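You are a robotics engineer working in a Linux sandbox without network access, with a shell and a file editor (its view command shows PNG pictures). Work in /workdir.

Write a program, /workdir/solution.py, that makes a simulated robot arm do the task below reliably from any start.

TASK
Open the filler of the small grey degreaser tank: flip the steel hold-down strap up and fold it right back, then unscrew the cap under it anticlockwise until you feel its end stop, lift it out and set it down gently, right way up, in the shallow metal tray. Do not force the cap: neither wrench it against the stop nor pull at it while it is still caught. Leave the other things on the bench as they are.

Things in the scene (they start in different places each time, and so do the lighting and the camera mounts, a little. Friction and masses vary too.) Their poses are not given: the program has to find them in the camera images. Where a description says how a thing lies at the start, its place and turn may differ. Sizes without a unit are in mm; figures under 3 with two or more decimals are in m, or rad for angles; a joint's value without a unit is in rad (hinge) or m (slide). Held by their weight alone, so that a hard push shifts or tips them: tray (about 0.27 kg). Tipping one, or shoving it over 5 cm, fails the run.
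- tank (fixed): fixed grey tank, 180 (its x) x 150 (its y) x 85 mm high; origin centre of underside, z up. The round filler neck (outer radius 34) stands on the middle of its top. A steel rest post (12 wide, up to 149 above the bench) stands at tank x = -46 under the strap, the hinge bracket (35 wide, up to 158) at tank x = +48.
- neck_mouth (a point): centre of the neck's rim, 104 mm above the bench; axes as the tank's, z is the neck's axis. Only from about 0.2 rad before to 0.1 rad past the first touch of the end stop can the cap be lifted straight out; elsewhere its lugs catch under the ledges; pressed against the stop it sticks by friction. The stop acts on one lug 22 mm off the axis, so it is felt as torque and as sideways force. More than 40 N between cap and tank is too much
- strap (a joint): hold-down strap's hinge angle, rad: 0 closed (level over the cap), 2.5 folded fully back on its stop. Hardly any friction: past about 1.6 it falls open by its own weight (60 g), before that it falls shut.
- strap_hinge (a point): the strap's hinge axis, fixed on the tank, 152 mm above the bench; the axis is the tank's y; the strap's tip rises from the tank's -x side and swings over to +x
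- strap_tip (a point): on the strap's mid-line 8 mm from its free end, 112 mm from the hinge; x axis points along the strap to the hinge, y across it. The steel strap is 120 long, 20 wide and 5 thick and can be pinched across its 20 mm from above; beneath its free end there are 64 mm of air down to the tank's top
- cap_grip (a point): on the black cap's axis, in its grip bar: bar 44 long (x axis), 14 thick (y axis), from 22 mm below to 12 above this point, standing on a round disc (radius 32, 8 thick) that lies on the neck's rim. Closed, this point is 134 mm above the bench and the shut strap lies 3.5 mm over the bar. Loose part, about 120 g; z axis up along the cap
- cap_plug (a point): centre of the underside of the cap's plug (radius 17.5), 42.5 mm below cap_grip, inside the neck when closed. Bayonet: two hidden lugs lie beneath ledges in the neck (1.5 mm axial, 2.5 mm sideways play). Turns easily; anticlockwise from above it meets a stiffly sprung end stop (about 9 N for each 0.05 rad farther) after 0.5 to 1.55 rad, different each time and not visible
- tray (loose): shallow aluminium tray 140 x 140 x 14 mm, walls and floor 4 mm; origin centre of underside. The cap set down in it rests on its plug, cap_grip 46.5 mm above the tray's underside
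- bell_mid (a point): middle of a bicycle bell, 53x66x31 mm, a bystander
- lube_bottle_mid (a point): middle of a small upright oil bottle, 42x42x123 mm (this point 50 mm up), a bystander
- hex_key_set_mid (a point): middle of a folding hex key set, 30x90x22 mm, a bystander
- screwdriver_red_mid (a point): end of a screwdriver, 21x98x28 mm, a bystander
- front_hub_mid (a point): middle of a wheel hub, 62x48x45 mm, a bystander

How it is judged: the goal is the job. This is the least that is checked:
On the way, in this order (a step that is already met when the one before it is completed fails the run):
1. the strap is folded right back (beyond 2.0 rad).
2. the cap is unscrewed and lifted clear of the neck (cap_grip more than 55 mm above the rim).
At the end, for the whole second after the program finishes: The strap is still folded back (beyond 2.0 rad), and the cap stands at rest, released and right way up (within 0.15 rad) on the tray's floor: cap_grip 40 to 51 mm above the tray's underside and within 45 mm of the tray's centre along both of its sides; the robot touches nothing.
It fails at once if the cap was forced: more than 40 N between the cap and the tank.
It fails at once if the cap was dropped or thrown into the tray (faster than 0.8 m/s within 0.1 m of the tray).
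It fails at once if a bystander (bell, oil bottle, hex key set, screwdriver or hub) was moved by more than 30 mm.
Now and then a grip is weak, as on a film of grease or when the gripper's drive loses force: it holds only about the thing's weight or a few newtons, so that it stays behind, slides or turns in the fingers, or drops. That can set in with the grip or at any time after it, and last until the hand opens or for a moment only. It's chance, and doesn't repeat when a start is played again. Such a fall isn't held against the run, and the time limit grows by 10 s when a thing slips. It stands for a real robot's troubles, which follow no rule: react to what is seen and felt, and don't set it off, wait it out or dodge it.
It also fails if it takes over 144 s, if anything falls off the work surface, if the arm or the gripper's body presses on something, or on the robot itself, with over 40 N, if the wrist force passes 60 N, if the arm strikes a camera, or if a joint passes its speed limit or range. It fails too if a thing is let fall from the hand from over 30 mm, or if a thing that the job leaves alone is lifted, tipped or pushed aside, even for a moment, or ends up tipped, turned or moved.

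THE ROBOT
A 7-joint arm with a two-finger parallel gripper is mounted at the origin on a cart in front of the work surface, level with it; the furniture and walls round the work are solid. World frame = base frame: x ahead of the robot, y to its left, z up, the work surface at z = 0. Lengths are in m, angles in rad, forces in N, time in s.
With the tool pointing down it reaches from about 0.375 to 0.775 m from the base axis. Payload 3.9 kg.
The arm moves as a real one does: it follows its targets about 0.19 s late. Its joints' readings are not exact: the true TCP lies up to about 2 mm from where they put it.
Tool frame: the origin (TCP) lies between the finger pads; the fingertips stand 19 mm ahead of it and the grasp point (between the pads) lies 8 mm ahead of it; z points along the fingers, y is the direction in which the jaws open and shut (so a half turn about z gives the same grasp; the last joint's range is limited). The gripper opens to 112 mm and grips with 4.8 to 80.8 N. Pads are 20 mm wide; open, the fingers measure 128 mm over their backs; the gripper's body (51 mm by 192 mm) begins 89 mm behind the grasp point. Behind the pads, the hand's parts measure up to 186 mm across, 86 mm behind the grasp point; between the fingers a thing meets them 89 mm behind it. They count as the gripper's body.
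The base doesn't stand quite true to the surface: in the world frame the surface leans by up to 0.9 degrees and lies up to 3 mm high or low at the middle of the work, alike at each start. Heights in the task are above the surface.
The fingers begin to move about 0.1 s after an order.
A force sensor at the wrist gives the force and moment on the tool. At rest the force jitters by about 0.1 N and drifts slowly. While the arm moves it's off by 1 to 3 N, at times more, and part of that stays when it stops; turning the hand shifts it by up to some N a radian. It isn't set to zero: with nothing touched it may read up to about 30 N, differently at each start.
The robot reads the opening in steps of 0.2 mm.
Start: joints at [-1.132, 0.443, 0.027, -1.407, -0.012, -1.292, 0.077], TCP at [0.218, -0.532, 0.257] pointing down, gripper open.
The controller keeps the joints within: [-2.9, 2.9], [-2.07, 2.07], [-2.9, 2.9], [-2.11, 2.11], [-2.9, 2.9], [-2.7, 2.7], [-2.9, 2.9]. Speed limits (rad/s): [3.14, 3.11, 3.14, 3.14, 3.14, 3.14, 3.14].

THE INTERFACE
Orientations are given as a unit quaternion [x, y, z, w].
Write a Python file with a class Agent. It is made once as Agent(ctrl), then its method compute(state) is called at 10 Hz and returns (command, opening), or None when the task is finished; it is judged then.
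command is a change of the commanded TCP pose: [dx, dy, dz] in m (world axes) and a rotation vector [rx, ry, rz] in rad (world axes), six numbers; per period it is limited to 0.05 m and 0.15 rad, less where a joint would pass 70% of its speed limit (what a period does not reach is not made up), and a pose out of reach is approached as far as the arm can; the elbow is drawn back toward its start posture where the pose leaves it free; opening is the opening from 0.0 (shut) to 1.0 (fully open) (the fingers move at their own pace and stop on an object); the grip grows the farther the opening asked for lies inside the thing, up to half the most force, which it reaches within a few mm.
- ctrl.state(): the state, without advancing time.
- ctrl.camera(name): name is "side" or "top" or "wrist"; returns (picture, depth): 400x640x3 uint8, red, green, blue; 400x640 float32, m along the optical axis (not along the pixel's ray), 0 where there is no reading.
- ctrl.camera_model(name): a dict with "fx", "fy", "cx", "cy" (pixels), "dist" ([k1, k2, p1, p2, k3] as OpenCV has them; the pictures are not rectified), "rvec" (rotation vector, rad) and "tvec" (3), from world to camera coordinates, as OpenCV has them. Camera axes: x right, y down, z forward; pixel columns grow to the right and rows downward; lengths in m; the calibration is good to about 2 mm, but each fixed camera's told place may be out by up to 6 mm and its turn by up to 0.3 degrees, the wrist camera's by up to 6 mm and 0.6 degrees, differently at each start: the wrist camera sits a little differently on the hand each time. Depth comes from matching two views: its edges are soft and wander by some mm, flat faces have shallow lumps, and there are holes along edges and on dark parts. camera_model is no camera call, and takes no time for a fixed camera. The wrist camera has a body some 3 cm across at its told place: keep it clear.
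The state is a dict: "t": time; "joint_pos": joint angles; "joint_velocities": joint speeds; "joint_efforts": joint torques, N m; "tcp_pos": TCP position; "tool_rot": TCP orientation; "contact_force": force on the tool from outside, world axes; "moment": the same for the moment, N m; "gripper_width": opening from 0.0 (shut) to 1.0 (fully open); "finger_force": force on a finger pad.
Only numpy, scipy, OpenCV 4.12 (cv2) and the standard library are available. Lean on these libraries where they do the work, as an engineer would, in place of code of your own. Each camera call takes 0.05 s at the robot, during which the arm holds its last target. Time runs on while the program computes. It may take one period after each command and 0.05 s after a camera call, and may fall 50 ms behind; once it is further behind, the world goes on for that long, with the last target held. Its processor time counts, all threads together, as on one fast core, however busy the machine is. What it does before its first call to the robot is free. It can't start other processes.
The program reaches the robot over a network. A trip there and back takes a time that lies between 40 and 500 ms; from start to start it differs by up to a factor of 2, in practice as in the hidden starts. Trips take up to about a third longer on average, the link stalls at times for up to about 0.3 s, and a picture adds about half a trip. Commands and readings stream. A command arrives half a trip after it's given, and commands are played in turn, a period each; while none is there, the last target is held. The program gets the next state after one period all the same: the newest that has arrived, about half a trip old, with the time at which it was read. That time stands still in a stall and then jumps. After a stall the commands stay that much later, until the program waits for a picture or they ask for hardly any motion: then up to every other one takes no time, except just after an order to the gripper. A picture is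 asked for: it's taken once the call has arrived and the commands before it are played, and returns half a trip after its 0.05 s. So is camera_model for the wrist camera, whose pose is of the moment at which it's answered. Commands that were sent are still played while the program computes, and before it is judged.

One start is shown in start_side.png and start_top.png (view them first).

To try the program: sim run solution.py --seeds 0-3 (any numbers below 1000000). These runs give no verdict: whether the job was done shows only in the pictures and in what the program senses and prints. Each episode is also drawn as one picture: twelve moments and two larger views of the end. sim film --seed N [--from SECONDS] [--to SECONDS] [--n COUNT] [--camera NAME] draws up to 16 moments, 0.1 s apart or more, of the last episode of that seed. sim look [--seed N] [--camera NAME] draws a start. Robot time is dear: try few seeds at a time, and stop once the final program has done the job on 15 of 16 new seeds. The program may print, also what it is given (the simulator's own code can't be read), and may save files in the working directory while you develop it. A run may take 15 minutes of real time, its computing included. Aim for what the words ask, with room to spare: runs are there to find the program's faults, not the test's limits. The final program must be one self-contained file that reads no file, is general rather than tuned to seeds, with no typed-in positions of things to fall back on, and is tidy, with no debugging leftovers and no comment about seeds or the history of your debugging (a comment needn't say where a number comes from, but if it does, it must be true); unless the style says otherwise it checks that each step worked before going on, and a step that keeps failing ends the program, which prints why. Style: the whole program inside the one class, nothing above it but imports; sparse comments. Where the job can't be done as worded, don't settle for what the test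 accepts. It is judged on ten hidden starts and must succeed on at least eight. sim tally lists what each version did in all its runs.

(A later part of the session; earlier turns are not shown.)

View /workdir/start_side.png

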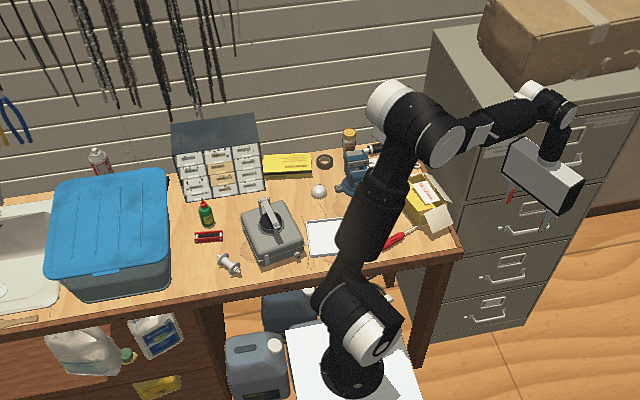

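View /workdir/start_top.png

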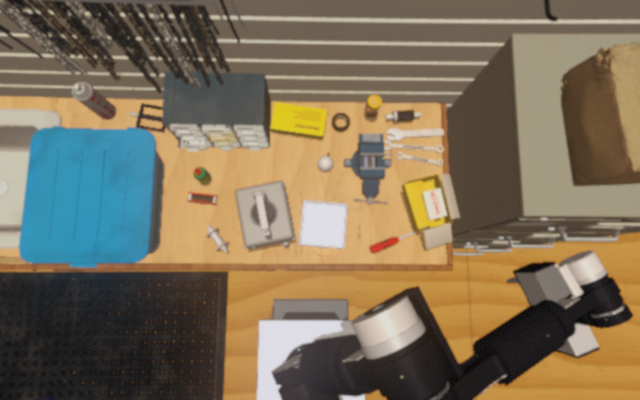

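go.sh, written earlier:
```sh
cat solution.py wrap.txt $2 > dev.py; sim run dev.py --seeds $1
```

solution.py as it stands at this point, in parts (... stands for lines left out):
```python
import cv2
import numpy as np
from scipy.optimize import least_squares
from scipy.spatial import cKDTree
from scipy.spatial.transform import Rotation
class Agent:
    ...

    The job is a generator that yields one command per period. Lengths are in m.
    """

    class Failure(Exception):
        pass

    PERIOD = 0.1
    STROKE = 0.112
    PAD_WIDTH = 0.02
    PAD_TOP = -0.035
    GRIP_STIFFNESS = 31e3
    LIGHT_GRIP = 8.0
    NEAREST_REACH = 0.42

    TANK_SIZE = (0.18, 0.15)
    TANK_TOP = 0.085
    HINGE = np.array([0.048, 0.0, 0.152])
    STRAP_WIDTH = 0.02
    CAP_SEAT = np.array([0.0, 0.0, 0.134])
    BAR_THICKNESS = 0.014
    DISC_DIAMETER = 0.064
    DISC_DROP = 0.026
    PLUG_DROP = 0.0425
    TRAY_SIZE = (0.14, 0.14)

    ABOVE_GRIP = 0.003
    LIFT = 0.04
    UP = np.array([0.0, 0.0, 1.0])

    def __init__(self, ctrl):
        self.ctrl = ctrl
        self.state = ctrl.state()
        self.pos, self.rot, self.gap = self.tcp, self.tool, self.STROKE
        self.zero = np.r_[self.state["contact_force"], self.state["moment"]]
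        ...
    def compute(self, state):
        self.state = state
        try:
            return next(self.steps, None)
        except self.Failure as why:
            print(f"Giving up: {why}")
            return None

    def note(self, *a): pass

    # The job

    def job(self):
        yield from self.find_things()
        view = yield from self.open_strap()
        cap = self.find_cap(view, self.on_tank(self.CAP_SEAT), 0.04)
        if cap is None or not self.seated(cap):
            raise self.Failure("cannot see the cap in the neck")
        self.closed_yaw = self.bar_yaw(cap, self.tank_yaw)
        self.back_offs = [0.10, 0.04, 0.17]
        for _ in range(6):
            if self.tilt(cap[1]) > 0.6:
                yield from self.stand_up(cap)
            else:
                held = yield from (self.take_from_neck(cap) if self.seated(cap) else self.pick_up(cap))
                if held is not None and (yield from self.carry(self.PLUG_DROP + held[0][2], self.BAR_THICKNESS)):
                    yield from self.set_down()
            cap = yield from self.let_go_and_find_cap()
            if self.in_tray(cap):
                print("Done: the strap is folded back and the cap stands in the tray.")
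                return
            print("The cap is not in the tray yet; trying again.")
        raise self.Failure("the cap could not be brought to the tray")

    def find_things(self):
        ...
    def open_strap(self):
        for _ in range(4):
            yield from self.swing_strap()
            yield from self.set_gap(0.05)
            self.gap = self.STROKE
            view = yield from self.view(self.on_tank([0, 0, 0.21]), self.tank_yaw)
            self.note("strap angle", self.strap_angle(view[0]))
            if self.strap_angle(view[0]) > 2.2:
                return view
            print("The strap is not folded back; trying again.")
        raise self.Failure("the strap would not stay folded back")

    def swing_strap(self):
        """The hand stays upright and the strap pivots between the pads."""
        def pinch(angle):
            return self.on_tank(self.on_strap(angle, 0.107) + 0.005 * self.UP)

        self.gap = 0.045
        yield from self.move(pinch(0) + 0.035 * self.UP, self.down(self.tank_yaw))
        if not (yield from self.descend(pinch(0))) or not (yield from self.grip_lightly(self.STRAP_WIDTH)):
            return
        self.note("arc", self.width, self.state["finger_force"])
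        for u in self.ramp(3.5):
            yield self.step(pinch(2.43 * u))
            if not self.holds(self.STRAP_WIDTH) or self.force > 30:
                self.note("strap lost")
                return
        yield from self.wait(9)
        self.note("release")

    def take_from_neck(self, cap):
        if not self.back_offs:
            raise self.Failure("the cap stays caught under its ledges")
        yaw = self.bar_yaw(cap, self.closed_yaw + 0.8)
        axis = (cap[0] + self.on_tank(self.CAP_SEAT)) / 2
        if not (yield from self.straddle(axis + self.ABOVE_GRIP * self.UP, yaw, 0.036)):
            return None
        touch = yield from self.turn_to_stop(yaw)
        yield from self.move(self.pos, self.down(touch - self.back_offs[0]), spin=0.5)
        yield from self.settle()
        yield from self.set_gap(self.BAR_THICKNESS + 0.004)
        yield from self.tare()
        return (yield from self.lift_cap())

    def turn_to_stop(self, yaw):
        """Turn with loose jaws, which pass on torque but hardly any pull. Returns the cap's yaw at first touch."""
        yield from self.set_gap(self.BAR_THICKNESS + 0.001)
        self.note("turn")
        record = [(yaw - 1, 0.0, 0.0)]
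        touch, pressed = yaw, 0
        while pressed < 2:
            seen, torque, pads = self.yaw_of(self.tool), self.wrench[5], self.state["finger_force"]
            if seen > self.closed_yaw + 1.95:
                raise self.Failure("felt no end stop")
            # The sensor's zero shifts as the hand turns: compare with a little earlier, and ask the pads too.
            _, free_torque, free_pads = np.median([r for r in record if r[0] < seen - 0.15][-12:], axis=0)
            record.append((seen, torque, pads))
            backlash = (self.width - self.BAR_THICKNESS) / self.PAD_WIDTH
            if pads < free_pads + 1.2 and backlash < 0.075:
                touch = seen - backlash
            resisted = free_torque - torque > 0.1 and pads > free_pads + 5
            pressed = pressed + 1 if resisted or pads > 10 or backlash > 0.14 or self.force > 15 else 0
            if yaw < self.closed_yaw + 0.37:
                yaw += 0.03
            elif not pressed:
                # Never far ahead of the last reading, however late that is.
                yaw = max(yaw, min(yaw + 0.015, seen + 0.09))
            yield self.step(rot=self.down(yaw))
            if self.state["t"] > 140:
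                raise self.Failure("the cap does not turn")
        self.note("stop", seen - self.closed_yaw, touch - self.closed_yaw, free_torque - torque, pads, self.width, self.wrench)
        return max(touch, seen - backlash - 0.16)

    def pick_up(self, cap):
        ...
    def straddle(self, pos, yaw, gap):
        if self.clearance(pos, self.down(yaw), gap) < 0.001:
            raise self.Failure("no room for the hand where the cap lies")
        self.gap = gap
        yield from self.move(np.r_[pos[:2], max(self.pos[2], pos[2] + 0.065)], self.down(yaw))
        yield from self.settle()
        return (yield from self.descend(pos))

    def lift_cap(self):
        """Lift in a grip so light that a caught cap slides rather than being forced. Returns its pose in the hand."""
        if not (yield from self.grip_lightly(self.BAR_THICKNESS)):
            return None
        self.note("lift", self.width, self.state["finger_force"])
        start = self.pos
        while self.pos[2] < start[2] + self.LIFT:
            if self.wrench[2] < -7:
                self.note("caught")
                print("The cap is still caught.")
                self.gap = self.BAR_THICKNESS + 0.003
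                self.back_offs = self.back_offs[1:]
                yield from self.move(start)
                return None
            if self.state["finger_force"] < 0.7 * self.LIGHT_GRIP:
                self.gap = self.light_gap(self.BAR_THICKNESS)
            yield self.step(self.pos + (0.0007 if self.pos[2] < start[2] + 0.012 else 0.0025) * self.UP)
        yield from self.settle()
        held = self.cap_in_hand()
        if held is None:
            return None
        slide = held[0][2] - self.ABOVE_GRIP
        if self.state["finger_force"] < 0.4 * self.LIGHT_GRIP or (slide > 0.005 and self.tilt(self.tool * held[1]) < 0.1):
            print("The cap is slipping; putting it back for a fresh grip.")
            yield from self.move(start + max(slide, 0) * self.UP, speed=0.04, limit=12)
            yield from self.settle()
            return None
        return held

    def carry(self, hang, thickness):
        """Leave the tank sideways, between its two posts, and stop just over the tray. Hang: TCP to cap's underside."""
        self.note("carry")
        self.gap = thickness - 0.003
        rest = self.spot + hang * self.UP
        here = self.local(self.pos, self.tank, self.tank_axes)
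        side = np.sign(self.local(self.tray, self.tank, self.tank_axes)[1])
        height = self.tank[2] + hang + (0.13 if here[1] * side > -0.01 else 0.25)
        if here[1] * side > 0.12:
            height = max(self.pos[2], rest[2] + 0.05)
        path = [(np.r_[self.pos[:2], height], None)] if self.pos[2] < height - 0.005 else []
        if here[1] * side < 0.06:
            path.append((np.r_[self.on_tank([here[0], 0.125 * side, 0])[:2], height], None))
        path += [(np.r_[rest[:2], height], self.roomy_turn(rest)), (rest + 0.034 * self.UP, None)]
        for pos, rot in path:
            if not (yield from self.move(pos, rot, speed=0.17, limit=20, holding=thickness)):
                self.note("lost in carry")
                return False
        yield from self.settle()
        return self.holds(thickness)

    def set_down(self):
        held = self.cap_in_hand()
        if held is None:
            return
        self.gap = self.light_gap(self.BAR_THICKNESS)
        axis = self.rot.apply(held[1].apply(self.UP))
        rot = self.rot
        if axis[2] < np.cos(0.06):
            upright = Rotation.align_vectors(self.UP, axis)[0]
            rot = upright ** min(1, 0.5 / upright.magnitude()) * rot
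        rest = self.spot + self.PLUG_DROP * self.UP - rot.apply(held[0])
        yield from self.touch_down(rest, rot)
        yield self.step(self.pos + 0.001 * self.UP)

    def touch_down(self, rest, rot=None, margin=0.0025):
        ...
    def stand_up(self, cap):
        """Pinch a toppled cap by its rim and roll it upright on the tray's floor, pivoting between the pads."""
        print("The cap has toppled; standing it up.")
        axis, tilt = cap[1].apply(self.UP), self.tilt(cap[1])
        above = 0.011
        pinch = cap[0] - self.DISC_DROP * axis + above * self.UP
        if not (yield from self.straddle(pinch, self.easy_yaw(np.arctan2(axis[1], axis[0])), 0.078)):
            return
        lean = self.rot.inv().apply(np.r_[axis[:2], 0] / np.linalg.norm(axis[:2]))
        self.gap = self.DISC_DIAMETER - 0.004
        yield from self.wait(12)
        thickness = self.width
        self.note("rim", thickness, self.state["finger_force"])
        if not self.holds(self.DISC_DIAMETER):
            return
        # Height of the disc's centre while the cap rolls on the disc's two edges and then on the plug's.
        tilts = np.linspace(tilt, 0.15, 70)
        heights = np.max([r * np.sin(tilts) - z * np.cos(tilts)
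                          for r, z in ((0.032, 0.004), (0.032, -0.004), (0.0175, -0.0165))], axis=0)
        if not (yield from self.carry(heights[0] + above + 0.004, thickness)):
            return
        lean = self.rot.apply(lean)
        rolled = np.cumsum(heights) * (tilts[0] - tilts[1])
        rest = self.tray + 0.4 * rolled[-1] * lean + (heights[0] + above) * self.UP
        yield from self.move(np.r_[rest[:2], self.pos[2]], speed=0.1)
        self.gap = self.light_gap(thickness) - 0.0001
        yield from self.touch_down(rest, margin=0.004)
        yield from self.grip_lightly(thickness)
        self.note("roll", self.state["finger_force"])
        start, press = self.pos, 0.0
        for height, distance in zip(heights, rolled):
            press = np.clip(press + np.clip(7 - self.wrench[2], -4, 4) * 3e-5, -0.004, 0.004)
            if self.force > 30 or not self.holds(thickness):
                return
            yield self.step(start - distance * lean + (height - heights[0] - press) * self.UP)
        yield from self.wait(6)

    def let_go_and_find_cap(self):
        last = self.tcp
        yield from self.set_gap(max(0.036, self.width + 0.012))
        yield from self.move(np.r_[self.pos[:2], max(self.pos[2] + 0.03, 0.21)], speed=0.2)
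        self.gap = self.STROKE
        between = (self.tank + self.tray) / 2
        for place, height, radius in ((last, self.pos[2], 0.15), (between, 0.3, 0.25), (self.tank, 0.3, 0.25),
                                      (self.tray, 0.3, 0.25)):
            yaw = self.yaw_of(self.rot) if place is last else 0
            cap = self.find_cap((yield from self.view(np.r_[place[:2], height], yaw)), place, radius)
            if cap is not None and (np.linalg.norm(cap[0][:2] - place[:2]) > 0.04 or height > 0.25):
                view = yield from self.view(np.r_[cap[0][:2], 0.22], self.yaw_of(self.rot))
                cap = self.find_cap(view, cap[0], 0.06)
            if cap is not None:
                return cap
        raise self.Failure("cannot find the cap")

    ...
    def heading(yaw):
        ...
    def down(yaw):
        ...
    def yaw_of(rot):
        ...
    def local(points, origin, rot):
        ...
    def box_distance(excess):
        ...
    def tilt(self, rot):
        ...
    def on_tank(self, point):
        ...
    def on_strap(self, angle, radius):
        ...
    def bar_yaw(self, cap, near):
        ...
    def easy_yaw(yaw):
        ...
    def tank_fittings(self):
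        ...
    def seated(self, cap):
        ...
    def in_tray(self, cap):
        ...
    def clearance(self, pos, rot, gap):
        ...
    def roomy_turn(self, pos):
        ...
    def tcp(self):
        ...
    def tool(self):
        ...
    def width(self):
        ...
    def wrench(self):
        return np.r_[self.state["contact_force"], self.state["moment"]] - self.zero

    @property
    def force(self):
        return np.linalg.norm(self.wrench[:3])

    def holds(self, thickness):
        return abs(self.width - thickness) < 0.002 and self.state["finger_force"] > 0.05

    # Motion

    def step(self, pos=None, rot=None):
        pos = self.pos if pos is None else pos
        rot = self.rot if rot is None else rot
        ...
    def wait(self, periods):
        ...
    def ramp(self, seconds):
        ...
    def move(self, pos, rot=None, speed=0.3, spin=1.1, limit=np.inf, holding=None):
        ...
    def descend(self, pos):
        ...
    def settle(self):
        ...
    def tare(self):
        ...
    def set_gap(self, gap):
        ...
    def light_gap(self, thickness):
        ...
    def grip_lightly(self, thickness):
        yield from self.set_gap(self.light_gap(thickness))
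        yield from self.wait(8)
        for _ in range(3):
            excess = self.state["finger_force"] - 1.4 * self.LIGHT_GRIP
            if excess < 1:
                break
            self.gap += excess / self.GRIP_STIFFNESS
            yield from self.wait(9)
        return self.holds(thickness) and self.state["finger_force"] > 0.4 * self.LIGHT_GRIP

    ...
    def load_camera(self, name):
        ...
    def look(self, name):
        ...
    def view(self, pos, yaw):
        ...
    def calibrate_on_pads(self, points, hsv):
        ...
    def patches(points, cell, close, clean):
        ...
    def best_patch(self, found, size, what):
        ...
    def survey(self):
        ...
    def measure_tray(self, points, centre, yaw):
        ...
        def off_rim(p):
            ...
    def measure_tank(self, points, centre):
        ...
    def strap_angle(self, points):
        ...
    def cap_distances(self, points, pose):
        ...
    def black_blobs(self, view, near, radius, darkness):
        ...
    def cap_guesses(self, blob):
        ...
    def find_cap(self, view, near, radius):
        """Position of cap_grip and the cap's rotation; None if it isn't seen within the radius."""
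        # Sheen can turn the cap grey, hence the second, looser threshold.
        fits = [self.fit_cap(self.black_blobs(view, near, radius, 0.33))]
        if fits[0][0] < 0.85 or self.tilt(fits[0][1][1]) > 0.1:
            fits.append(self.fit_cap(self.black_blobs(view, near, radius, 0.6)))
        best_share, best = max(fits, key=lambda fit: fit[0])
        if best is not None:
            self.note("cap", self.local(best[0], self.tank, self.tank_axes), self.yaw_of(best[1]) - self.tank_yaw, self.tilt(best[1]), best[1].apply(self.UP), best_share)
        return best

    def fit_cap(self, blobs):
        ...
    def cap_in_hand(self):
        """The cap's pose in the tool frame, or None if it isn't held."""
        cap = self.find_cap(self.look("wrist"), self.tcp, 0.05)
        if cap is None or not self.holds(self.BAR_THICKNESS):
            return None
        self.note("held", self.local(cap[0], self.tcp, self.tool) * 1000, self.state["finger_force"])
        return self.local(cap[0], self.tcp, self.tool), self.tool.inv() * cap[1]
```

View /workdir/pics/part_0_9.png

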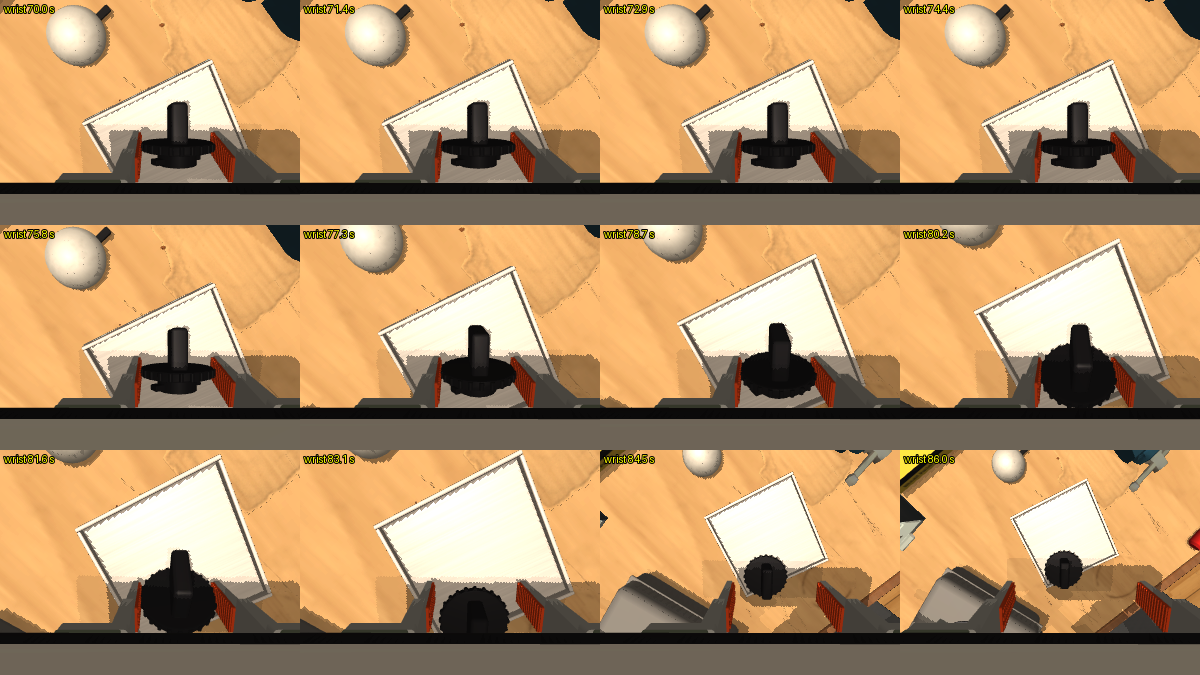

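```bash
cd /workdir; python3 - <<'E'
s=open('solution.py').read()
def rep(a,b):
    global s
    assert s.count(a)==1,(a,s.count(a)); s=s.replace(a,b)
def between(a,b,new):
    global s
    i=s.index(a);j=s.index(b,i);s=s[:i]+new+s[j:]
rep("    LIFT = 0.04\n","    TRIAL_LIFT = 0.023\n    HOVER = 0.072\n")
rep("yield from self.set_down()","yield from self.set_down(held)")
rep('''            yield from self.set_gap(0.05)
''','''            yield from self.set_gap(0.04)
            yield from self.move(self.on_tank([0.03, 0, 0.225]))
''')
between("        for u in self.ramp(3.5):","        yield from self.wait(9)",
'''        lost = 0
        for u in self.ramp(3.5):
            yield self.step(pinch(2.43 * u))
            lost = 0 if self.feels_grip else lost + 1
            if lost == 2 or self.force > 30:
                self.note("strap lost")
                return
''')
rep('''        if not self.back_offs:
            raise self.Failure("the cap stays caught under its ledges")
''','')
rep("self.back_offs = self.back_offs[1:]","self.back_offs.append(self.back_offs.pop(0))")
rep('''        yield from self.settle()
        return (yield from self.descend(pos))''','''        yield from self.settle()
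        yield from self.tare()
        return (yield from self.descend(pos))''')
rep("start[2] + self.LIFT:","start[2] + self.TRIAL_LIFT - 0.001:")
rep("self.wrench[2] < -7:","self.wrench[2] < -8:")
rep("else 0.0025) * self.UP)","else 0.002) * self.UP)")
between("        held = self.cap_in_hand()\n        if held is None:\n            return None\n        slide","    def carry(",
'''        held = self.cap_in_hand()
        slide = 0.0 if held is None or self.tilt(self.tool * held[1]) > 0.1 else held[0][2] - self.ABOVE_GRIP
        if held is not None and slide < 0.005 and self.state["finger_force"] > 0.4 * self.LIGHT_GRIP:
            return held
        print("The cap is slipping; putting it back for a fresh grip.")
        if self.feels_grip:
            yield from self.move(start + max(slide, 0) * self.UP, speed=0.025, limit=12)
            yield from self.settle()
        return None

''')
rep("(rest + 0.034 * self.UP, None)]","(self.spot + max(self.HOVER, hang + 0.015) * self.UP, None)]")
rep('''    def set_down(self):
        held = self.cap_in_hand()
        if held is None:
            return
''','''    def set_down(self, held):
        held = self.cap_in_hand() or held
        if not self.holds(self.BAR_THICKNESS):
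            return
''')
rep("self.tray + 0.4 * rolled","self.tray + 0.5 * rolled")
rep("if self.force > 30 or not self.holds(thickness):","if self.force > 35 or not self.feels_grip:")
rep("cap[0][:2], 0.22]","cap[0][:2], 0.25]")
rep('''    def holds(self, thickness):
        return abs(self.width - thickness) < 0.002 and self.state["finger_force"] > 0.05
''','''    @property
    def feels_grip(self):
        return self.state["finger_force"] > 0.05

    def holds(self, thickness):
        """Whether something stops the jaws, which have been told to close well inside that thickness."""
        return self.width > thickness - 0.002
''')
rep("        return self.holds(thickness) and self.state[\"finger_force\"] > 0.4 * self.LIGHT_GRIP","        return self.width < thickness + 0.003 and self.state[\"finger_force\"] > 0.4 * self.LIGHT_GRIP")
rep("        if not self.holds(self.DISC_DIAMETER):\n","        if not self.feels_grip:\n")
rep("self.gap = self.DISC_DIAMETER - 0.004","self.gap = self.DISC_DIAMETER - 0.005")
rep("        if cap is None or not self.holds(self.BAR_THICKNESS):\n","        if cap is None:\n")
rep("or None if it isn't held.","or None if it isn't seen there.")
rep('''        yield from self.settle()
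        return self.look("wrist")''','''        yield from self.settle()
        yield from self.tare()
        return self.look("wrist")''')
rep('''            if self.state["t"] > 140:
                raise self.Failure("the cap does not turn")
''','')
rep('''        try:
            return next''','''        try:
            if state["t"] > self.TIME_LIMIT:
                raise self.Failure("out of time")
            return next''')
rep("    PERIOD = 0.1\n","    PERIOD = 0.1\n    TIME_LIMIT = 154.0  # with the 10 s that a slip adds\n")
open('src.py','w').write(s)
E
cat > strip.py <<'E'
import re
s=open('src.py').read()
s=s.replace("    def note(self, *a): pass\n\n","")
s=re.sub(r'        if best is not None:\n +self\.note\(.*\n','',s)
s=re.sub(r' +self\.note\(.*\n','',s)
open('solution.py','w').write(s)
E
sed -i 's/cat solution.py/cat src.py/' go.sh; python3 strip.py; cat solution.py; awk 'length>120' solution.py
```

```text
import cv2
import numpy as np
from scipy.optimize import least_squares
from scipy.spatial import cKDTree
from scipy.spatial.transform import Rotation


class Agent:
    """Folds the strap back, unscrews the cap and stands it in the tray.

    The job is a generator that yields one command per period. Lengths are in m.
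    """

    class Failure(Exception):
        pass

    PERIOD = 0.1
    TIME_LIMIT = 154.0  # with the 10 s that a slip adds
    STROKE = 0.112
    PAD_WIDTH = 0.02
    PAD_TOP = -0.035
    GRIP_STIFFNESS = 31e3
    LIGHT_GRIP = 8.0
    NEAREST_REACH = 0.42

    TANK_SIZE = (0.18, 0.15)
    TANK_TOP = 0.085
    HINGE = np.array([0.048, 0.0, 0.152])
    STRAP_WIDTH = 0.02
    CAP_SEAT = np.array([0.0, 0.0, 0.134])
    BAR_THICKNESS = 0.014
    DISC_DIAMETER = 0.064
    DISC_DROP = 0.026
    PLUG_DROP = 0.0425
    TRAY_SIZE = (0.14, 0.14)

    ABOVE_GRIP = 0.003
    TRIAL_LIFT = 0.023
    HOVER = 0.072
    UP = np.array([0.0, 0.0, 1.0])

    def __init__(self, ctrl):
        self.ctrl = ctrl
        self.state = ctrl.state()
        self.pos, self.rot, self.gap = self.tcp, self.tool, self.STROKE
        self.zero = np.r_[self.state["contact_force"], self.state["moment"]]
        self.cameras = {name: self.load_camera(name) for name in ("top", "wrist")}
        self.steps = self.job()

    def compute(self, state):
        self.state = state
        try:
            if state["t"] > self.TIME_LIMIT:
                raise self.Failure("out of time")
            return next(self.steps, None)
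        except self.Failure as why:
            print(f"Giving up: {why}")
            return None

    # The job

    def job(self):
        yield from self.find_things()
        view = yield from self.open_strap()
        cap = self.find_cap(view, self.on_tank(self.CAP_SEAT), 0.04)
        if cap is None or not self.seated(cap):
            raise self.Failure("cannot see the cap in the neck")
        self.closed_yaw = self.bar_yaw(cap, self.tank_yaw)
        self.back_offs = [0.10, 0.04, 0.17]
        for _ in range(6):
            if self.tilt(cap[1]) > 0.6:
                yield from self.stand_up(cap)
            else:
                held = yield from (self.take_from_neck(cap) if self.seated(cap) else self.pick_up(cap))
                if held is not None and (yield from self.carry(self.PLUG_DROP + held[0][2], self.BAR_THICKNESS)):
                    yield from self.set_down(held)
            cap = yield from self.let_go_and_find_cap()
            if self.in_tray(cap):
                print("Done: the strap is folded back and the cap stands in the tray.")
                return
            print("The cap is not in the tray yet; trying again.")
        raise self.Failure("the cap could not be brought to the tray")

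    def find_things(self):
        (tank, yaw), tray = self.survey()
        # Draw in before swinging over the bench: the arm starts beside tall furniture.
        bearing = np.arctan2(self.pos[1], self.pos[0]) + 0.35
        yield from self.move(np.r_[0.45 * self.heading(bearing), 0.28], self.down(bearing))
        self.measure_tray(self.calibrate_on_pads(*(yield from self.view(np.r_[tray[0], 0.26], 0))), *tray)
        points, _ = yield from self.view(np.r_[tank - 0.03 * self.heading(yaw), 0.26], yaw)
        self.measure_tank(points, tank)
        scene = self.scene + np.r_[self.tank[:2] - tank, 0]
        on_top = (np.linalg.norm(scene[:, :2] - self.tank[:2], axis=1) < 0.085) & (scene[:, 2] > self.TANK_TOP + 0.006)
        self.fittings = cKDTree(self.on_tank(self.tank_fittings()))
        self.scene = np.vstack([scene[~on_top], self.fittings.data])

    def open_strap(self):
        for _ in range(4):
            yield from self.swing_strap()
            yield from self.set_gap(0.04)
            yield from self.move(self.on_tank([0.03, 0, 0.225]))
            self.gap = self.STROKE
            view = yield from self.view(self.on_tank([0, 0, 0.21]), self.tank_yaw)
            if self.strap_angle(view[0]) > 2.2:
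                return view
            print("The strap is not folded back; trying again.")
        raise self.Failure("the strap would not stay folded back")

    def swing_strap(self):
        """The hand stays upright and the strap pivots between the pads."""
        def pinch(angle):
            return self.on_tank(self.on_strap(angle, 0.107) + 0.005 * self.UP)

        self.gap = 0.045
        yield from self.move(pinch(0) + 0.035 * self.UP, self.down(self.tank_yaw))
        if not (yield from self.descend(pinch(0))) or not (yield from self.grip_lightly(self.STRAP_WIDTH)):
            return
        lost = 0
        for u in self.ramp(3.5):
            yield self.step(pinch(2.43 * u))
            lost = 0 if self.feels_grip else lost + 1
            if lost == 2 or self.force > 30:
                return
        yield from self.wait(9)

    def take_from_neck(self, cap):
        yaw = self.bar_yaw(cap, self.closed_yaw + 0.8)
        axis = (cap[0] + self.on_tank(self.CAP_SEAT)) / 2
        if not (yield from self.straddle(axis + self.ABOVE_GRIP * self.UP, yaw, 0.036)):
            return None
        touch = yield from self.turn_to_stop(yaw)
        yield from self.move(self.pos, self.down(touch - self.back_offs[0]), spin=0.5)
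        yield from self.settle()
        yield from self.set_gap(self.BAR_THICKNESS + 0.004)
        yield from self.tare()
        return (yield from self.lift_cap())

    def turn_to_stop(self, yaw):
        """Turn with loose jaws, which pass on torque but hardly any pull. Returns the cap's yaw at first touch."""
        yield from self.set_gap(self.BAR_THICKNESS + 0.001)
        record = [(yaw - 1, 0.0, 0.0)]
        touch, pressed = yaw, 0
        while pressed < 2:
            seen, torque, pads = self.yaw_of(self.tool), self.wrench[5], self.state["finger_force"]
            if seen > self.closed_yaw + 1.95:
                raise self.Failure("felt no end stop")
            # The sensor's zero shifts as the hand turns: compare with a little earlier, and ask the pads too.
            _, free_torque, free_pads = np.median([r for r in record if r[0] < seen - 0.15][-12:], axis=0)
            record.append((seen, torque, pads))
            backlash = (self.width - self.BAR_THICKNESS) / self.PAD_WIDTH
            if pads < free_pads + 1.2 and backlash < 0.075:
                touch = seen - backlash
            resisted = free_torque - torque > 0.1 and pads > free_pads + 5
            pressed = pressed + 1 if resisted or pads > 10 or backlash > 0.14 or self.force > 15 else 0
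            if yaw < self.closed_yaw + 0.37:
                yaw += 0.03
            elif not pressed:
                # Never far ahead of the last reading, however late that is.
                yaw = max(yaw, min(yaw + 0.015, seen + 0.09))
            yield self.step(rot=self.down(yaw))
        return max(touch, seen - backlash - 0.16)

    def pick_up(self, cap):
        centre = cap[0] + 0.02 * np.sin(self.tilt(cap[1])) * self.UP
        if not (yield from self.straddle(centre + self.ABOVE_GRIP * self.UP, self.easy_yaw(self.yaw_of(cap[1])), 0.036)):
            return None
        return (yield from self.lift_cap())

    def straddle(self, pos, yaw, gap):
        if self.clearance(pos, self.down(yaw), gap) < 0.001:
            raise self.Failure("no room for the hand where the cap lies")
        self.gap = gap
        yield from self.move(np.r_[pos[:2], max(self.pos[2], pos[2] + 0.065)], self.down(yaw))
        yield from self.settle()
        yield from self.tare()
        return (yield from self.descend(pos))

    def lift_cap(self):
        """Lift in a grip so light that a caught cap slides rather than being forced. Returns its pose in the hand."""
        if not (yield from self.grip_lightly(self.BAR_THICKNESS)):
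            return None
        start = self.pos
        while self.pos[2] < start[2] + self.TRIAL_LIFT - 0.001:
            if self.wrench[2] < -8:
                print("The cap is still caught.")
                self.gap = self.BAR_THICKNESS + 0.003
                self.back_offs.append(self.back_offs.pop(0))
                yield from self.move(start)
                return None
            if self.state["finger_force"] < 0.7 * self.LIGHT_GRIP:
                self.gap = self.light_gap(self.BAR_THICKNESS)
            yield self.step(self.pos + (0.0007 if self.pos[2] < start[2] + 0.012 else 0.002) * self.UP)
        yield from self.settle()
        held = self.cap_in_hand()
        slide = 0.0 if held is None or self.tilt(self.tool * held[1]) > 0.1 else held[0][2] - self.ABOVE_GRIP
        if held is not None and slide < 0.005 and self.state["finger_force"] > 0.4 * self.LIGHT_GRIP:
            return held
        print("The cap is slipping; putting it back for a fresh grip.")
        if self.feels_grip:
            yield from self.move(start + max(slide, 0) * self.UP, speed=0.025, limit=12)
            yield from self.settle()
        return None

    def carry(self, hang, thickness):
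        """Leave the tank sideways, between its two posts, and stop just over the tray. Hang: TCP to cap's underside."""
        self.gap = thickness - 0.003
        rest = self.spot + hang * self.UP
        here = self.local(self.pos, self.tank, self.tank_axes)
        side = np.sign(self.local(self.tray, self.tank, self.tank_axes)[1])
        height = self.tank[2] + hang + (0.13 if here[1] * side > -0.01 else 0.25)
        if here[1] * side > 0.12:
            height = max(self.pos[2], rest[2] + 0.05)
        path = [(np.r_[self.pos[:2], height], None)] if self.pos[2] < height - 0.005 else []
        if here[1] * side < 0.06:
            path.append((np.r_[self.on_tank([here[0], 0.125 * side, 0])[:2], height], None))
        path += [(np.r_[rest[:2], height], self.roomy_turn(rest)), (self.spot + max(self.HOVER, hang + 0.015) * self.UP, None)]
        for pos, rot in path:
            if not (yield from self.move(pos, rot, speed=0.17, limit=20, holding=thickness)):
                return False
        yield from self.settle()
        return self.holds(thickness)

    def set_down(self, held):
        held = self.cap_in_hand() or held
        if not self.holds(self.BAR_THICKNESS):
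            return
        self.gap = self.light_gap(self.BAR_THICKNESS)
        axis = self.rot.apply(held[1].apply(self.UP))
        rot = self.rot
        if axis[2] < np.cos(0.06):
            upright = Rotation.align_vectors(self.UP, axis)[0]
            rot = upright ** min(1, 0.5 / upright.magnitude()) * rot
        rest = self.spot + self.PLUG_DROP * self.UP - rot.apply(held[0])
        yield from self.touch_down(rest, rot)
        yield self.step(self.pos + 0.001 * self.UP)

    def touch_down(self, rest, rot=None, margin=0.0025):
        yield from self.tare()
        if not (yield from self.move(rest + margin * self.UP, rot, speed=0.04, spin=0.4, limit=6)):
            return
        yield from self.settle()
        while self.wrench[2] < 2.5 and self.pos[2] > rest[2] - 2 * margin:
            yield self.step(self.pos - 0.00015 * self.UP)

    def stand_up(self, cap):
        """Pinch a toppled cap by its rim and roll it upright on the tray's floor, pivoting between the pads."""
        print("The cap has toppled; standing it up.")
        axis, tilt = cap[1].apply(self.UP), self.tilt(cap[1])
        above = 0.011
        pinch = cap[0] - self.DISC_DROP * axis + above * self.UP
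        if not (yield from self.straddle(pinch, self.easy_yaw(np.arctan2(axis[1], axis[0])), 0.078)):
            return
        lean = self.rot.inv().apply(np.r_[axis[:2], 0] / np.linalg.norm(axis[:2]))
        self.gap = self.DISC_DIAMETER - 0.005
        yield from self.wait(12)
        thickness = self.width
        if not self.feels_grip:
            return
        # Height of the disc's centre while the cap rolls on the disc's two edges and then on the plug's.
        tilts = np.linspace(tilt, 0.15, 70)
        heights = np.max([r * np.sin(tilts) - z * np.cos(tilts)
                          for r, z in ((0.032, 0.004), (0.032, -0.004), (0.0175, -0.0165))], axis=0)
        if not (yield from self.carry(heights[0] + above + 0.004, thickness)):
            return
        lean = self.rot.apply(lean)
        rolled = np.cumsum(heights) * (tilts[0] - tilts[1])
        rest = self.tray + 0.5 * rolled[-1] * lean + (heights[0] + above) * self.UP
        yield from self.move(np.r_[rest[:2], self.pos[2]], speed=0.1)
        self.gap = self.light_gap(thickness) - 0.0001
        yield from self.touch_down(rest, margin=0.004)
        yield from self.grip_lightly(thickness)
        start, press = self.pos, 0.0
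        for height, distance in zip(heights, rolled):
            press = np.clip(press + np.clip(7 - self.wrench[2], -4, 4) * 3e-5, -0.004, 0.004)
            if self.force > 35 or not self.feels_grip:
                return
            yield self.step(start - distance * lean + (height - heights[0] - press) * self.UP)
        yield from self.wait(6)

    def let_go_and_find_cap(self):
        last = self.tcp
        yield from self.set_gap(max(0.036, self.width + 0.012))
        yield from self.move(np.r_[self.pos[:2], max(self.pos[2] + 0.03, 0.21)], speed=0.2)
        self.gap = self.STROKE
        between = (self.tank + self.tray) / 2
        for place, height, radius in ((last, self.pos[2], 0.15), (between, 0.3, 0.25), (self.tank, 0.3, 0.25),
                                      (self.tray, 0.3, 0.25)):
            yaw = self.yaw_of(self.rot) if place is last else 0
            cap = self.find_cap((yield from self.view(np.r_[place[:2], height], yaw)), place, radius)
            if cap is not None and (np.linalg.norm(cap[0][:2] - place[:2]) > 0.04 or height > 0.25):
                view = yield from self.view(np.r_[cap[0][:2], 0.25], self.yaw_of(self.rot))
                cap = self.find_cap(view, cap[0], 0.06)
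            if cap is not None:
                return cap
        raise self.Failure("cannot find the cap")

    # Geometry

    @staticmethod
    def heading(yaw):
        return np.array([np.cos(yaw), np.sin(yaw)])

    @staticmethod
    def down(yaw):
        return Rotation.from_euler("xz", [np.pi, yaw])

    @staticmethod
    def yaw_of(rot):
        x, y, _ = rot.apply([1, 0, 0])
        return np.arctan2(y, x)

    @staticmethod
    def local(points, origin, rot):
        return (points - origin) @ rot.as_matrix()

    @staticmethod
    def box_distance(excess):
        """Signed distance to a box or cylinder, from how far the points lie beyond each of its bounds."""
        return np.linalg.norm(np.maximum(excess, 0), axis=1) + np.minimum(excess.max(axis=1), 0)

    def tilt(self, rot):
        return np.arccos(np.clip(rot.apply(self.UP)[2], -1, 1))

    def on_tank(self, point):
        return self.tank + self.tank_axes.apply(point)

    def on_strap(self, angle, radius):
        return self.HINGE + radius * np.array([-np.cos(angle), 0, np.sin(angle)])

    def bar_yaw(self, cap, near):
        return near + (self.yaw_of(cap[1]) - near + np.pi / 2) % np.pi - np.pi / 2
< truncated lines 332-406 >
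...os - self.pos, (rot * self.rot.inv()).as_rotvec()]
        command /= max(1, np.linalg.norm(command[:3]) / 0.045, np.linalg.norm(command[3:]) / 0.14)
        self.pos, self.rot = self.pos + command[:3], Rotation.from_rotvec(command[3:]) * self.rot
        return command, self.gap / self.STROKE

    def wait(self, periods):
        for _ in range(periods):
            yield self.step()

    def ramp(self, seconds):
        count = int(1.5 * seconds / self.PERIOD) + 2
        u = np.arange(1, count + 1) / count
        return u * u * (3 - 2 * u)

    def move(self, pos, rot=None, speed=0.3, spin=1.1, limit=np.inf, holding=None):
        """Straight move. Returns False if it met more force than the limit or lost the cap it was holding."""
        start, turned = self.pos, self.rot
        shift = pos - start
        turn = np.zeros(3) if rot is None else (rot * turned.inv()).as_rotvec()
        for u in self.ramp(max(np.linalg.norm(shift) / speed, np.linalg.norm(turn) / spin)):
            if self.force > limit:
                yield self.step(self.tcp)
                return False
            if holding and not self.holds(holding):
                return False
            yield self.step(start + u * shift, Rotation.from_rotvec(u * turn) * turned)
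        return True

    def descend(self, pos):
        if not (yield from self.move(pos, speed=0.07, limit=12)):
            return False
        yield from self.settle()
        if self.force > 12:
            return False
        yield from self.tare()
        return True

    def settle(self):
        still = 0
        for _ in range(20):
            then, there = self.state["t"], self.tcp
            yield self.step()
            if self.state["t"] > then:
                near = np.linalg.norm(self.tcp - self.pos) < 0.003 and (self.tool * self.rot.inv()).magnitude() < 0.01
                still = still + 1 if near and np.linalg.norm(self.tcp - there) < 0.0004 else 0
            if still == 2:
                return

    def tare(self):
        samples = []
        for _ in range(3):
            yield self.step()
            samples.append(self.wrench)
        self.zero = self.zero + np.mean(samples, axis=0)

    def set_gap(self, gap):
        self.gap = gap
        for _ in range(20):
            yield self.step()
            if abs(self.width - gap) < 0.0015:
                return

    def light_gap(self, thickness):
        return thickness - self.LIGHT_GRIP / self.GRIP_STIFFNESS

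    def grip_lightly(self, thickness):
        yield from self.set_gap(self.light_gap(thickness))
        yield from self.wait(8)
        for _ in range(3):
            excess = self.state["finger_force"] - 1.4 * self.LIGHT_GRIP
            if excess < 1:
                break
            self.gap += excess / self.GRIP_STIFFNESS
            yield from self.wait(9)
        return self.width < thickness + 0.003 and self.state["finger_force"] > 0.4 * self.LIGHT_GRIP

    # Vision

    def load_camera(self, name):
        """Pixel rays and their origin: in the world, or in the tool frame for the wrist camera."""
        m = self.ctrl.camera_model(name)
        matrix = np.array([[m["fx"], 0, m["cx"]], [0, m["fy"], m["cy"]], [0, 0, 1]])
        pixels = np.mgrid[:400, :640][::-1].reshape(2, -1).T.astype(np.float32)
        rays = cv2.undistortPoints(pixels[:, None], matrix, np.array(m["dist"])).reshape(400, 640, 2)
        axes = Rotation.from_rotvec(m["rvec"]).inv()
        origin = -axes.apply(m["tvec"])
        if name == "wrist":
            axes, origin = self.tool.inv() * axes, self.local(origin, self.tcp, self.tool)
        return {"rays": np.dstack([rays, np.ones((400, 640))]) @ axes.as_matrix().T, "origin": origin}

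    def look(self, name):
        """World points and their HSV colours."""
        picture, depth = self.ctrl.camera(name)
        self.state = self.ctrl.state()
        camera, valid = self.cameras[name], depth > 0
        if name == "wrist":
            # Readings on depth edges float between the two surfaces.
            valid &= cv2.dilate(depth, None) - cv2.erode(np.where(valid, depth, np.float32(9)), None) < 0.015
        points = camera["rays"][valid] * depth[valid, None] + camera["origin"]
        if name == "wrist":
            points = points @ self.tool.as_matrix().T + self.tcp
        return points, cv2.cvtColor(picture, cv2.COLOR_RGB2HSV)[valid]

    def view(self, pos, yaw):
        yield from self.move(pos, self.down(yaw))
        yield from self.settle()
        yield from self.tare()
        return self.look("wrist")

    def calibrate_on_pads(self, points, hsv):
        """Take the wrist camera's mounting error out, using where it sees the open red pads."""
        q = self.local(points, self.tcp, self.tool)
        red = ((hsv[:, 0] < 12) | (hsv[:, 0] > 170)) & (hsv[:, 1] > 150)
        q = q[red & (np.abs(q[:, 0]) < 0.02) & (np.abs(q[:, 2] + 0.015) < 0.035)]
        offsets = []
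        for side in (-1, 1):
            pad = q[np.abs(q[:, 1] - side * self.width / 2) < 0.013]
            face = pad[np.abs(pad[:, 2] + 0.012) < 0.012]
            if len(face) < 100:
                raise self.Failure("the wrist camera does not see the finger pads")
            offsets.append([np.percentile(face[:, 0], [3, 97]).mean(), np.median(face[:, 1]),
                            np.percentile(pad[:, 2], 5) - self.PAD_TOP])
        offset = np.mean(offsets, axis=0)
        self.cameras["wrist"]["origin"] -= offset
        return points - self.tool.apply(offset)

    @staticmethod
    def patches(points, cell, close, clean):
        """Centre, (long, short) sides and yaw of each patch that the points cover, seen from above."""
        if len(points) < 20:
            return []
        corner = points[:, :2].min(axis=0) - cell * (close + 2)
        ij = np.round((points[:, :2] - corner) / cell).astype(int)
        mask = np.zeros(ij.max(axis=0)[::-1] + close + 3, np.uint8)
        mask[ij[:, 1], ij[:, 0]] = 1
        for operation, size in ((cv2.MORPH_CLOSE, close), (cv2.MORPH_OPEN, clean)):
            mask = cv2.morphologyEx(mask, operation, cv2.getStructuringElement(cv2.MORPH_ELLIPSE, (size, size)))
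        found = []
        for contour in cv2.findContours(mask, cv2.RETR_EXTERNAL, cv2.CHAIN_APPROX_SIMPLE)[0]:
            centre, (a, b), angle = cv2.minAreaRect(contour)
            yaw = np.radians(angle + (0 if a > b else 90))
            found.append((corner + cell * np.array(centre), cell * np.array([max(a, b), min(a, b)]),
                          (yaw + np.pi / 2) % np.pi - np.pi / 2))
        return found

    def best_patch(self, found, size, what):
        errors = [np.abs(sides - size).max() for _, sides, _ in found]
        if not errors or min(errors) > 0.025:
            raise self.Failure(f"cannot find the {what}")
        centre, _, yaw = found[np.argmin(errors)]
        return centre, yaw

    def survey(self):
        points, hsv = self.look("top")
        near = (np.linalg.norm(points[:, :2], axis=1) < 0.85) & (points[:, 0] > 0.2)
        points, hsv = points[near], hsv[near]
        points[:, 2] -= np.median(points[np.abs(points[:, 2]) < 0.025, 2])
        self.scene = points[(points[:, 2] > 0.02) & (points[:, 2] < 0.28)]
        strap = points[np.abs(points[:, 2] - self.HINGE[2]) < 0.012, :2]
        tops = self.patches(points[np.abs(points[:, 2] - self.TANK_TOP) < 0.01], 0.003, 5, 5)
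        tops = [top for top in tops if (np.linalg.norm(strap - top[0], axis=1) < 0.04).sum() > 20]
        flat = np.abs(points[:, 2]) < 0.022
        saturation = np.median(hsv[flat, 1])
        pale = [patch for share in (0.4, 0.55, 0.7)
                for patch in self.patches(points[flat & (hsv[:, 1] < share * saturation)], 0.003, 3, 11)]
        return self.best_patch(tops, self.TANK_SIZE, "tank"), self.best_patch(pale, self.TRAY_SIZE, "tray")

    def measure_tray(self, points, centre, yaw):
        distance = np.linalg.norm(points[:, :2] - centre, axis=1)
        floor = np.median(points[(distance < 0.04) & (points[:, 2] < 0.03), 2])
        rim = points[(distance < 0.115) & (np.abs(points[:, 2] - floor - 0.009) < 0.004)]

        def off_rim(p):
            q = self.local(rim, np.r_[p[:2], 0], Rotation.from_euler("z", p[2]))
            return np.abs(q[:, :2]).max(axis=1) - 0.068

        if len(rim) > 200:
            fit = least_squares(off_rim, np.r_[centre, yaw], loss="cauchy", f_scale=0.004)
        if len(rim) <= 200 or (np.abs(fit.fun) < 0.004).sum() < 200:
            raise self.Failure("cannot see the tray's rim")
        self.tray, self.tray_axes = np.r_[fit.x[:2], floor], Rotation.from_euler("z", fit.x[2])
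        reach = np.linalg.norm(self.tray[:2])
        self.spot = self.tray + np.r_[self.tray[:2] / reach, 0] * np.clip(self.NEAREST_REACH - reach, 0, 0.02)

    def measure_tank(self, points, centre):
        points = points[np.linalg.norm(points[:, :2] - centre, axis=1) < 0.15]
        level = np.median(points[np.abs(points[:, 2] - self.TANK_TOP) < 0.012, 2])
        tops = self.patches(points[np.abs(points[:, 2] - level) < 0.004], 0.001, 5, 7)
        centre, yaw = self.best_patch(tops, self.TANK_SIZE, "tank's top")
        origin, axes = np.r_[centre, level - self.TANK_TOP], Rotation.from_euler("z", yaw)
        q = self.local(points, origin, axes)
        strap = q[(np.abs(q[:, 2] - self.HINGE[2] - 0.0025) < 0.003) & (np.abs(q[:, 1]) < 0.016)]
        if len(strap) < 500 or np.percentile(strap[:, 0], 2) > -0.062:
            raise self.Failure("cannot see the strap shut with its free end towards the robot")
        strap = strap[(strap[:, 0] > -0.066) & (strap[:, 0] < 0.032)]
        slope, shift = np.polyfit(strap[:, 0], strap[:, 1], 1)
        self.tank, self.tank_yaw = origin + axes.apply([0, shift, 0]), yaw + slope
        self.tank_axes = Rotation.from_euler("z", self.tank_yaw)

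    def strap_angle(self, points):
        q = self.local(points, self.tank, self.tank_axes) - self.HINGE
        radius = np.hypot(q[:, 0], q[:, 2])
        q = q[(np.abs(q[:, 1]) < 0.007) & (radius > 0.03) & (radius < 0.11) & (q[:, 2] > -0.002)]
        return np.median(np.arctan2(q[:, 2], -q[:, 0])) if len(q) > 100 else np.nan

    def cap_distances(self, points, pose):
        """Signed distances to the cap's bar, disc and plug. Pose: cap_grip's position and a rotation vector."""
        q = self.local(points, pose[:3], Rotation.from_rotvec(pose[3:]))
        radius = np.hypot(q[:, 0], q[:, 1])
        bar = np.abs(q + [0, 0, 0.005]) - [0.022, 0.007, 0.017]
        disc = np.c_[radius - 0.032, np.abs(q[:, 2] + self.DISC_DROP) - 0.004]
        plug = np.c_[radius - 0.0175, np.abs(q[:, 2] + 0.035) - 0.0075]
        return np.array([self.box_distance(part) for part in (bar, disc, plug)])

    def black_blobs(self, view, near, radius, darkness):
        """Cap-sized clusters of black points that belong to neither the bench, the tank nor the hand."""
        points, hsv = view
        value = hsv[:, 2].astype(float)
        black = (value < darkness * np.percentile(value, 85)) & (value * hsv[:, 1] / 255 < 45 * darkness)
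        points = points[black & (points[:, 2] > self.tray[2] + 0.011) & (points[:, 2] < 0.2)
                        & (np.linalg.norm(points[:, :2] - near[:2], axis=1) < radius)]
        q = self.local(points, self.tank, self.tank_axes)
        tank = self.box_distance(np.abs(q) - [0.09, 0.075, self.TANK_TOP]) < 0.005
        tank |= (np.hypot(q[:, 0], q[:, 1]) < 0.04) & (q[:, 2] < 0.107)
        tank |= self.fittings.query(points, distance_upper_bound=0.006)[0] < 0.006
        q = self.local(points, self.tcp, self.tool)
        fingers = (np.abs(q[:, 0]) < 0.014) & (np.abs(q[:, 1]) > self.width / 2 - 0.002) & (q[:, 2] < 0.022)
        points = points[~tank & ~fingers & (q[:, 2] > -0.02)]
        for centre, sides, _ in self.patches(points, 0.002, 7, 3):
            blob = points[np.linalg.norm(points[:, :2] - centre, axis=1) < 0.045]
            if 0.04 < sides[0] < 0.12 and sides[1] > 0.025 and len(blob) >= 300:
                yield blob[::len(blob) // 300]

    def cap_guesses(self, blob):
        """Poses to start the fit from: upright along the blob's ridge first, then the likeliest leaning ones."""
        ridge = blob[blob[:, 2] > np.percentile(blob[:, 2], 97) - 0.012]
        along = np.linalg.svd(ridge[:, :2] - ridge[:, :2].mean(axis=0))[2][0]
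        yield np.r_[ridge.mean(axis=0) - 0.012 * self.UP, 0, 0, np.arctan2(along[1], along[0])]
        angles = np.mgrid[0:5.76:12j, 0.35:2.3:5j, 0:2.36:4j].reshape(3, -1).T
        middle = blob.mean(axis=0) - 0.011 * self.UP
        poses = [np.r_[middle + rot.apply(0.021 * self.UP), rot.as_rotvec()] for rot in Rotation.from_euler("ZYZ", angles)]
        yield from sorted(poses, key=lambda p: np.abs(self.cap_distances(blob, p).min(axis=0)).mean())[:16]

    def find_cap(self, view, near, radius):
        """Position of cap_grip and the cap's rotation; None if it isn't seen within the radius."""
        # Sheen can turn the cap grey, hence the second, looser threshold.
        fits = [self.fit_cap(self.black_blobs(view, near, radius, 0.33))]
        if fits[0][0] < 0.85 or self.tilt(fits[0][1][1]) > 0.1:
            fits.append(self.fit_cap(self.black_blobs(view, near, radius, 0.6)))
        best_share, best = max(fits, key=lambda fit: fit[0])
        return best

    def fit_cap(self, blobs):
        best, best_share = None, 0.7
        for blob in blobs:
            for guess in self.cap_guesses(blob):
                fit = least_squares(lambda p: self.cap_distances(blob, p).min(axis=0), guess, loss="cauchy",
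                                    f_scale=0.0015, x_scale=[1, 1, 1, 30, 30, 30], max_nfev=30)
                bar, disc, plug = (np.abs(self.cap_distances(blob, fit.x)) < 0.002).mean(axis=1)
                share = (np.abs(fit.fun) < 0.002).mean()
                if share > best_share and disc > 0.15 and bar + plug > 0.15:
                    best, best_share = (fit.x[:3], Rotation.from_rotvec(fit.x[3:])), share
                if best_share > 0.85 and self.tilt(best[1]) < 0.2:
                    break
        return best_share, best

    def cap_in_hand(self):
        """The cap's pose in the tool frame, or None if it isn't seen there."""
        cap = self.find_cap(self.look("wrist"), self.tcp, 0.05)
        if cap is None:
            return None
        return self.local(cap[0], self.tcp, self.tool), self.tool.inv() * cap[1]
        if not (yield from self.straddle(centre + self.ABOVE_GRIP * self.UP, self.easy_yaw(self.yaw_of(cap[1])), 0.036)):
        path += [(np.r_[rest[:2], height], self.roomy_turn(rest)), (self.spot + max(self.HOVER, hang + 0.015) * self.UP, None)]
        strap = [self.on_strap(2.5, r) + [0, y, 0] for r in np.linspace(0, 0.12, 30) for y in np.linspace(-0.01, 0.01, 5)]
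        poses = [np.r_[middle + rot.apply(0.021 * self.UP), rot.as_rotvec()] for rot in Rotation.from_euler("ZYZ", angles)]
```

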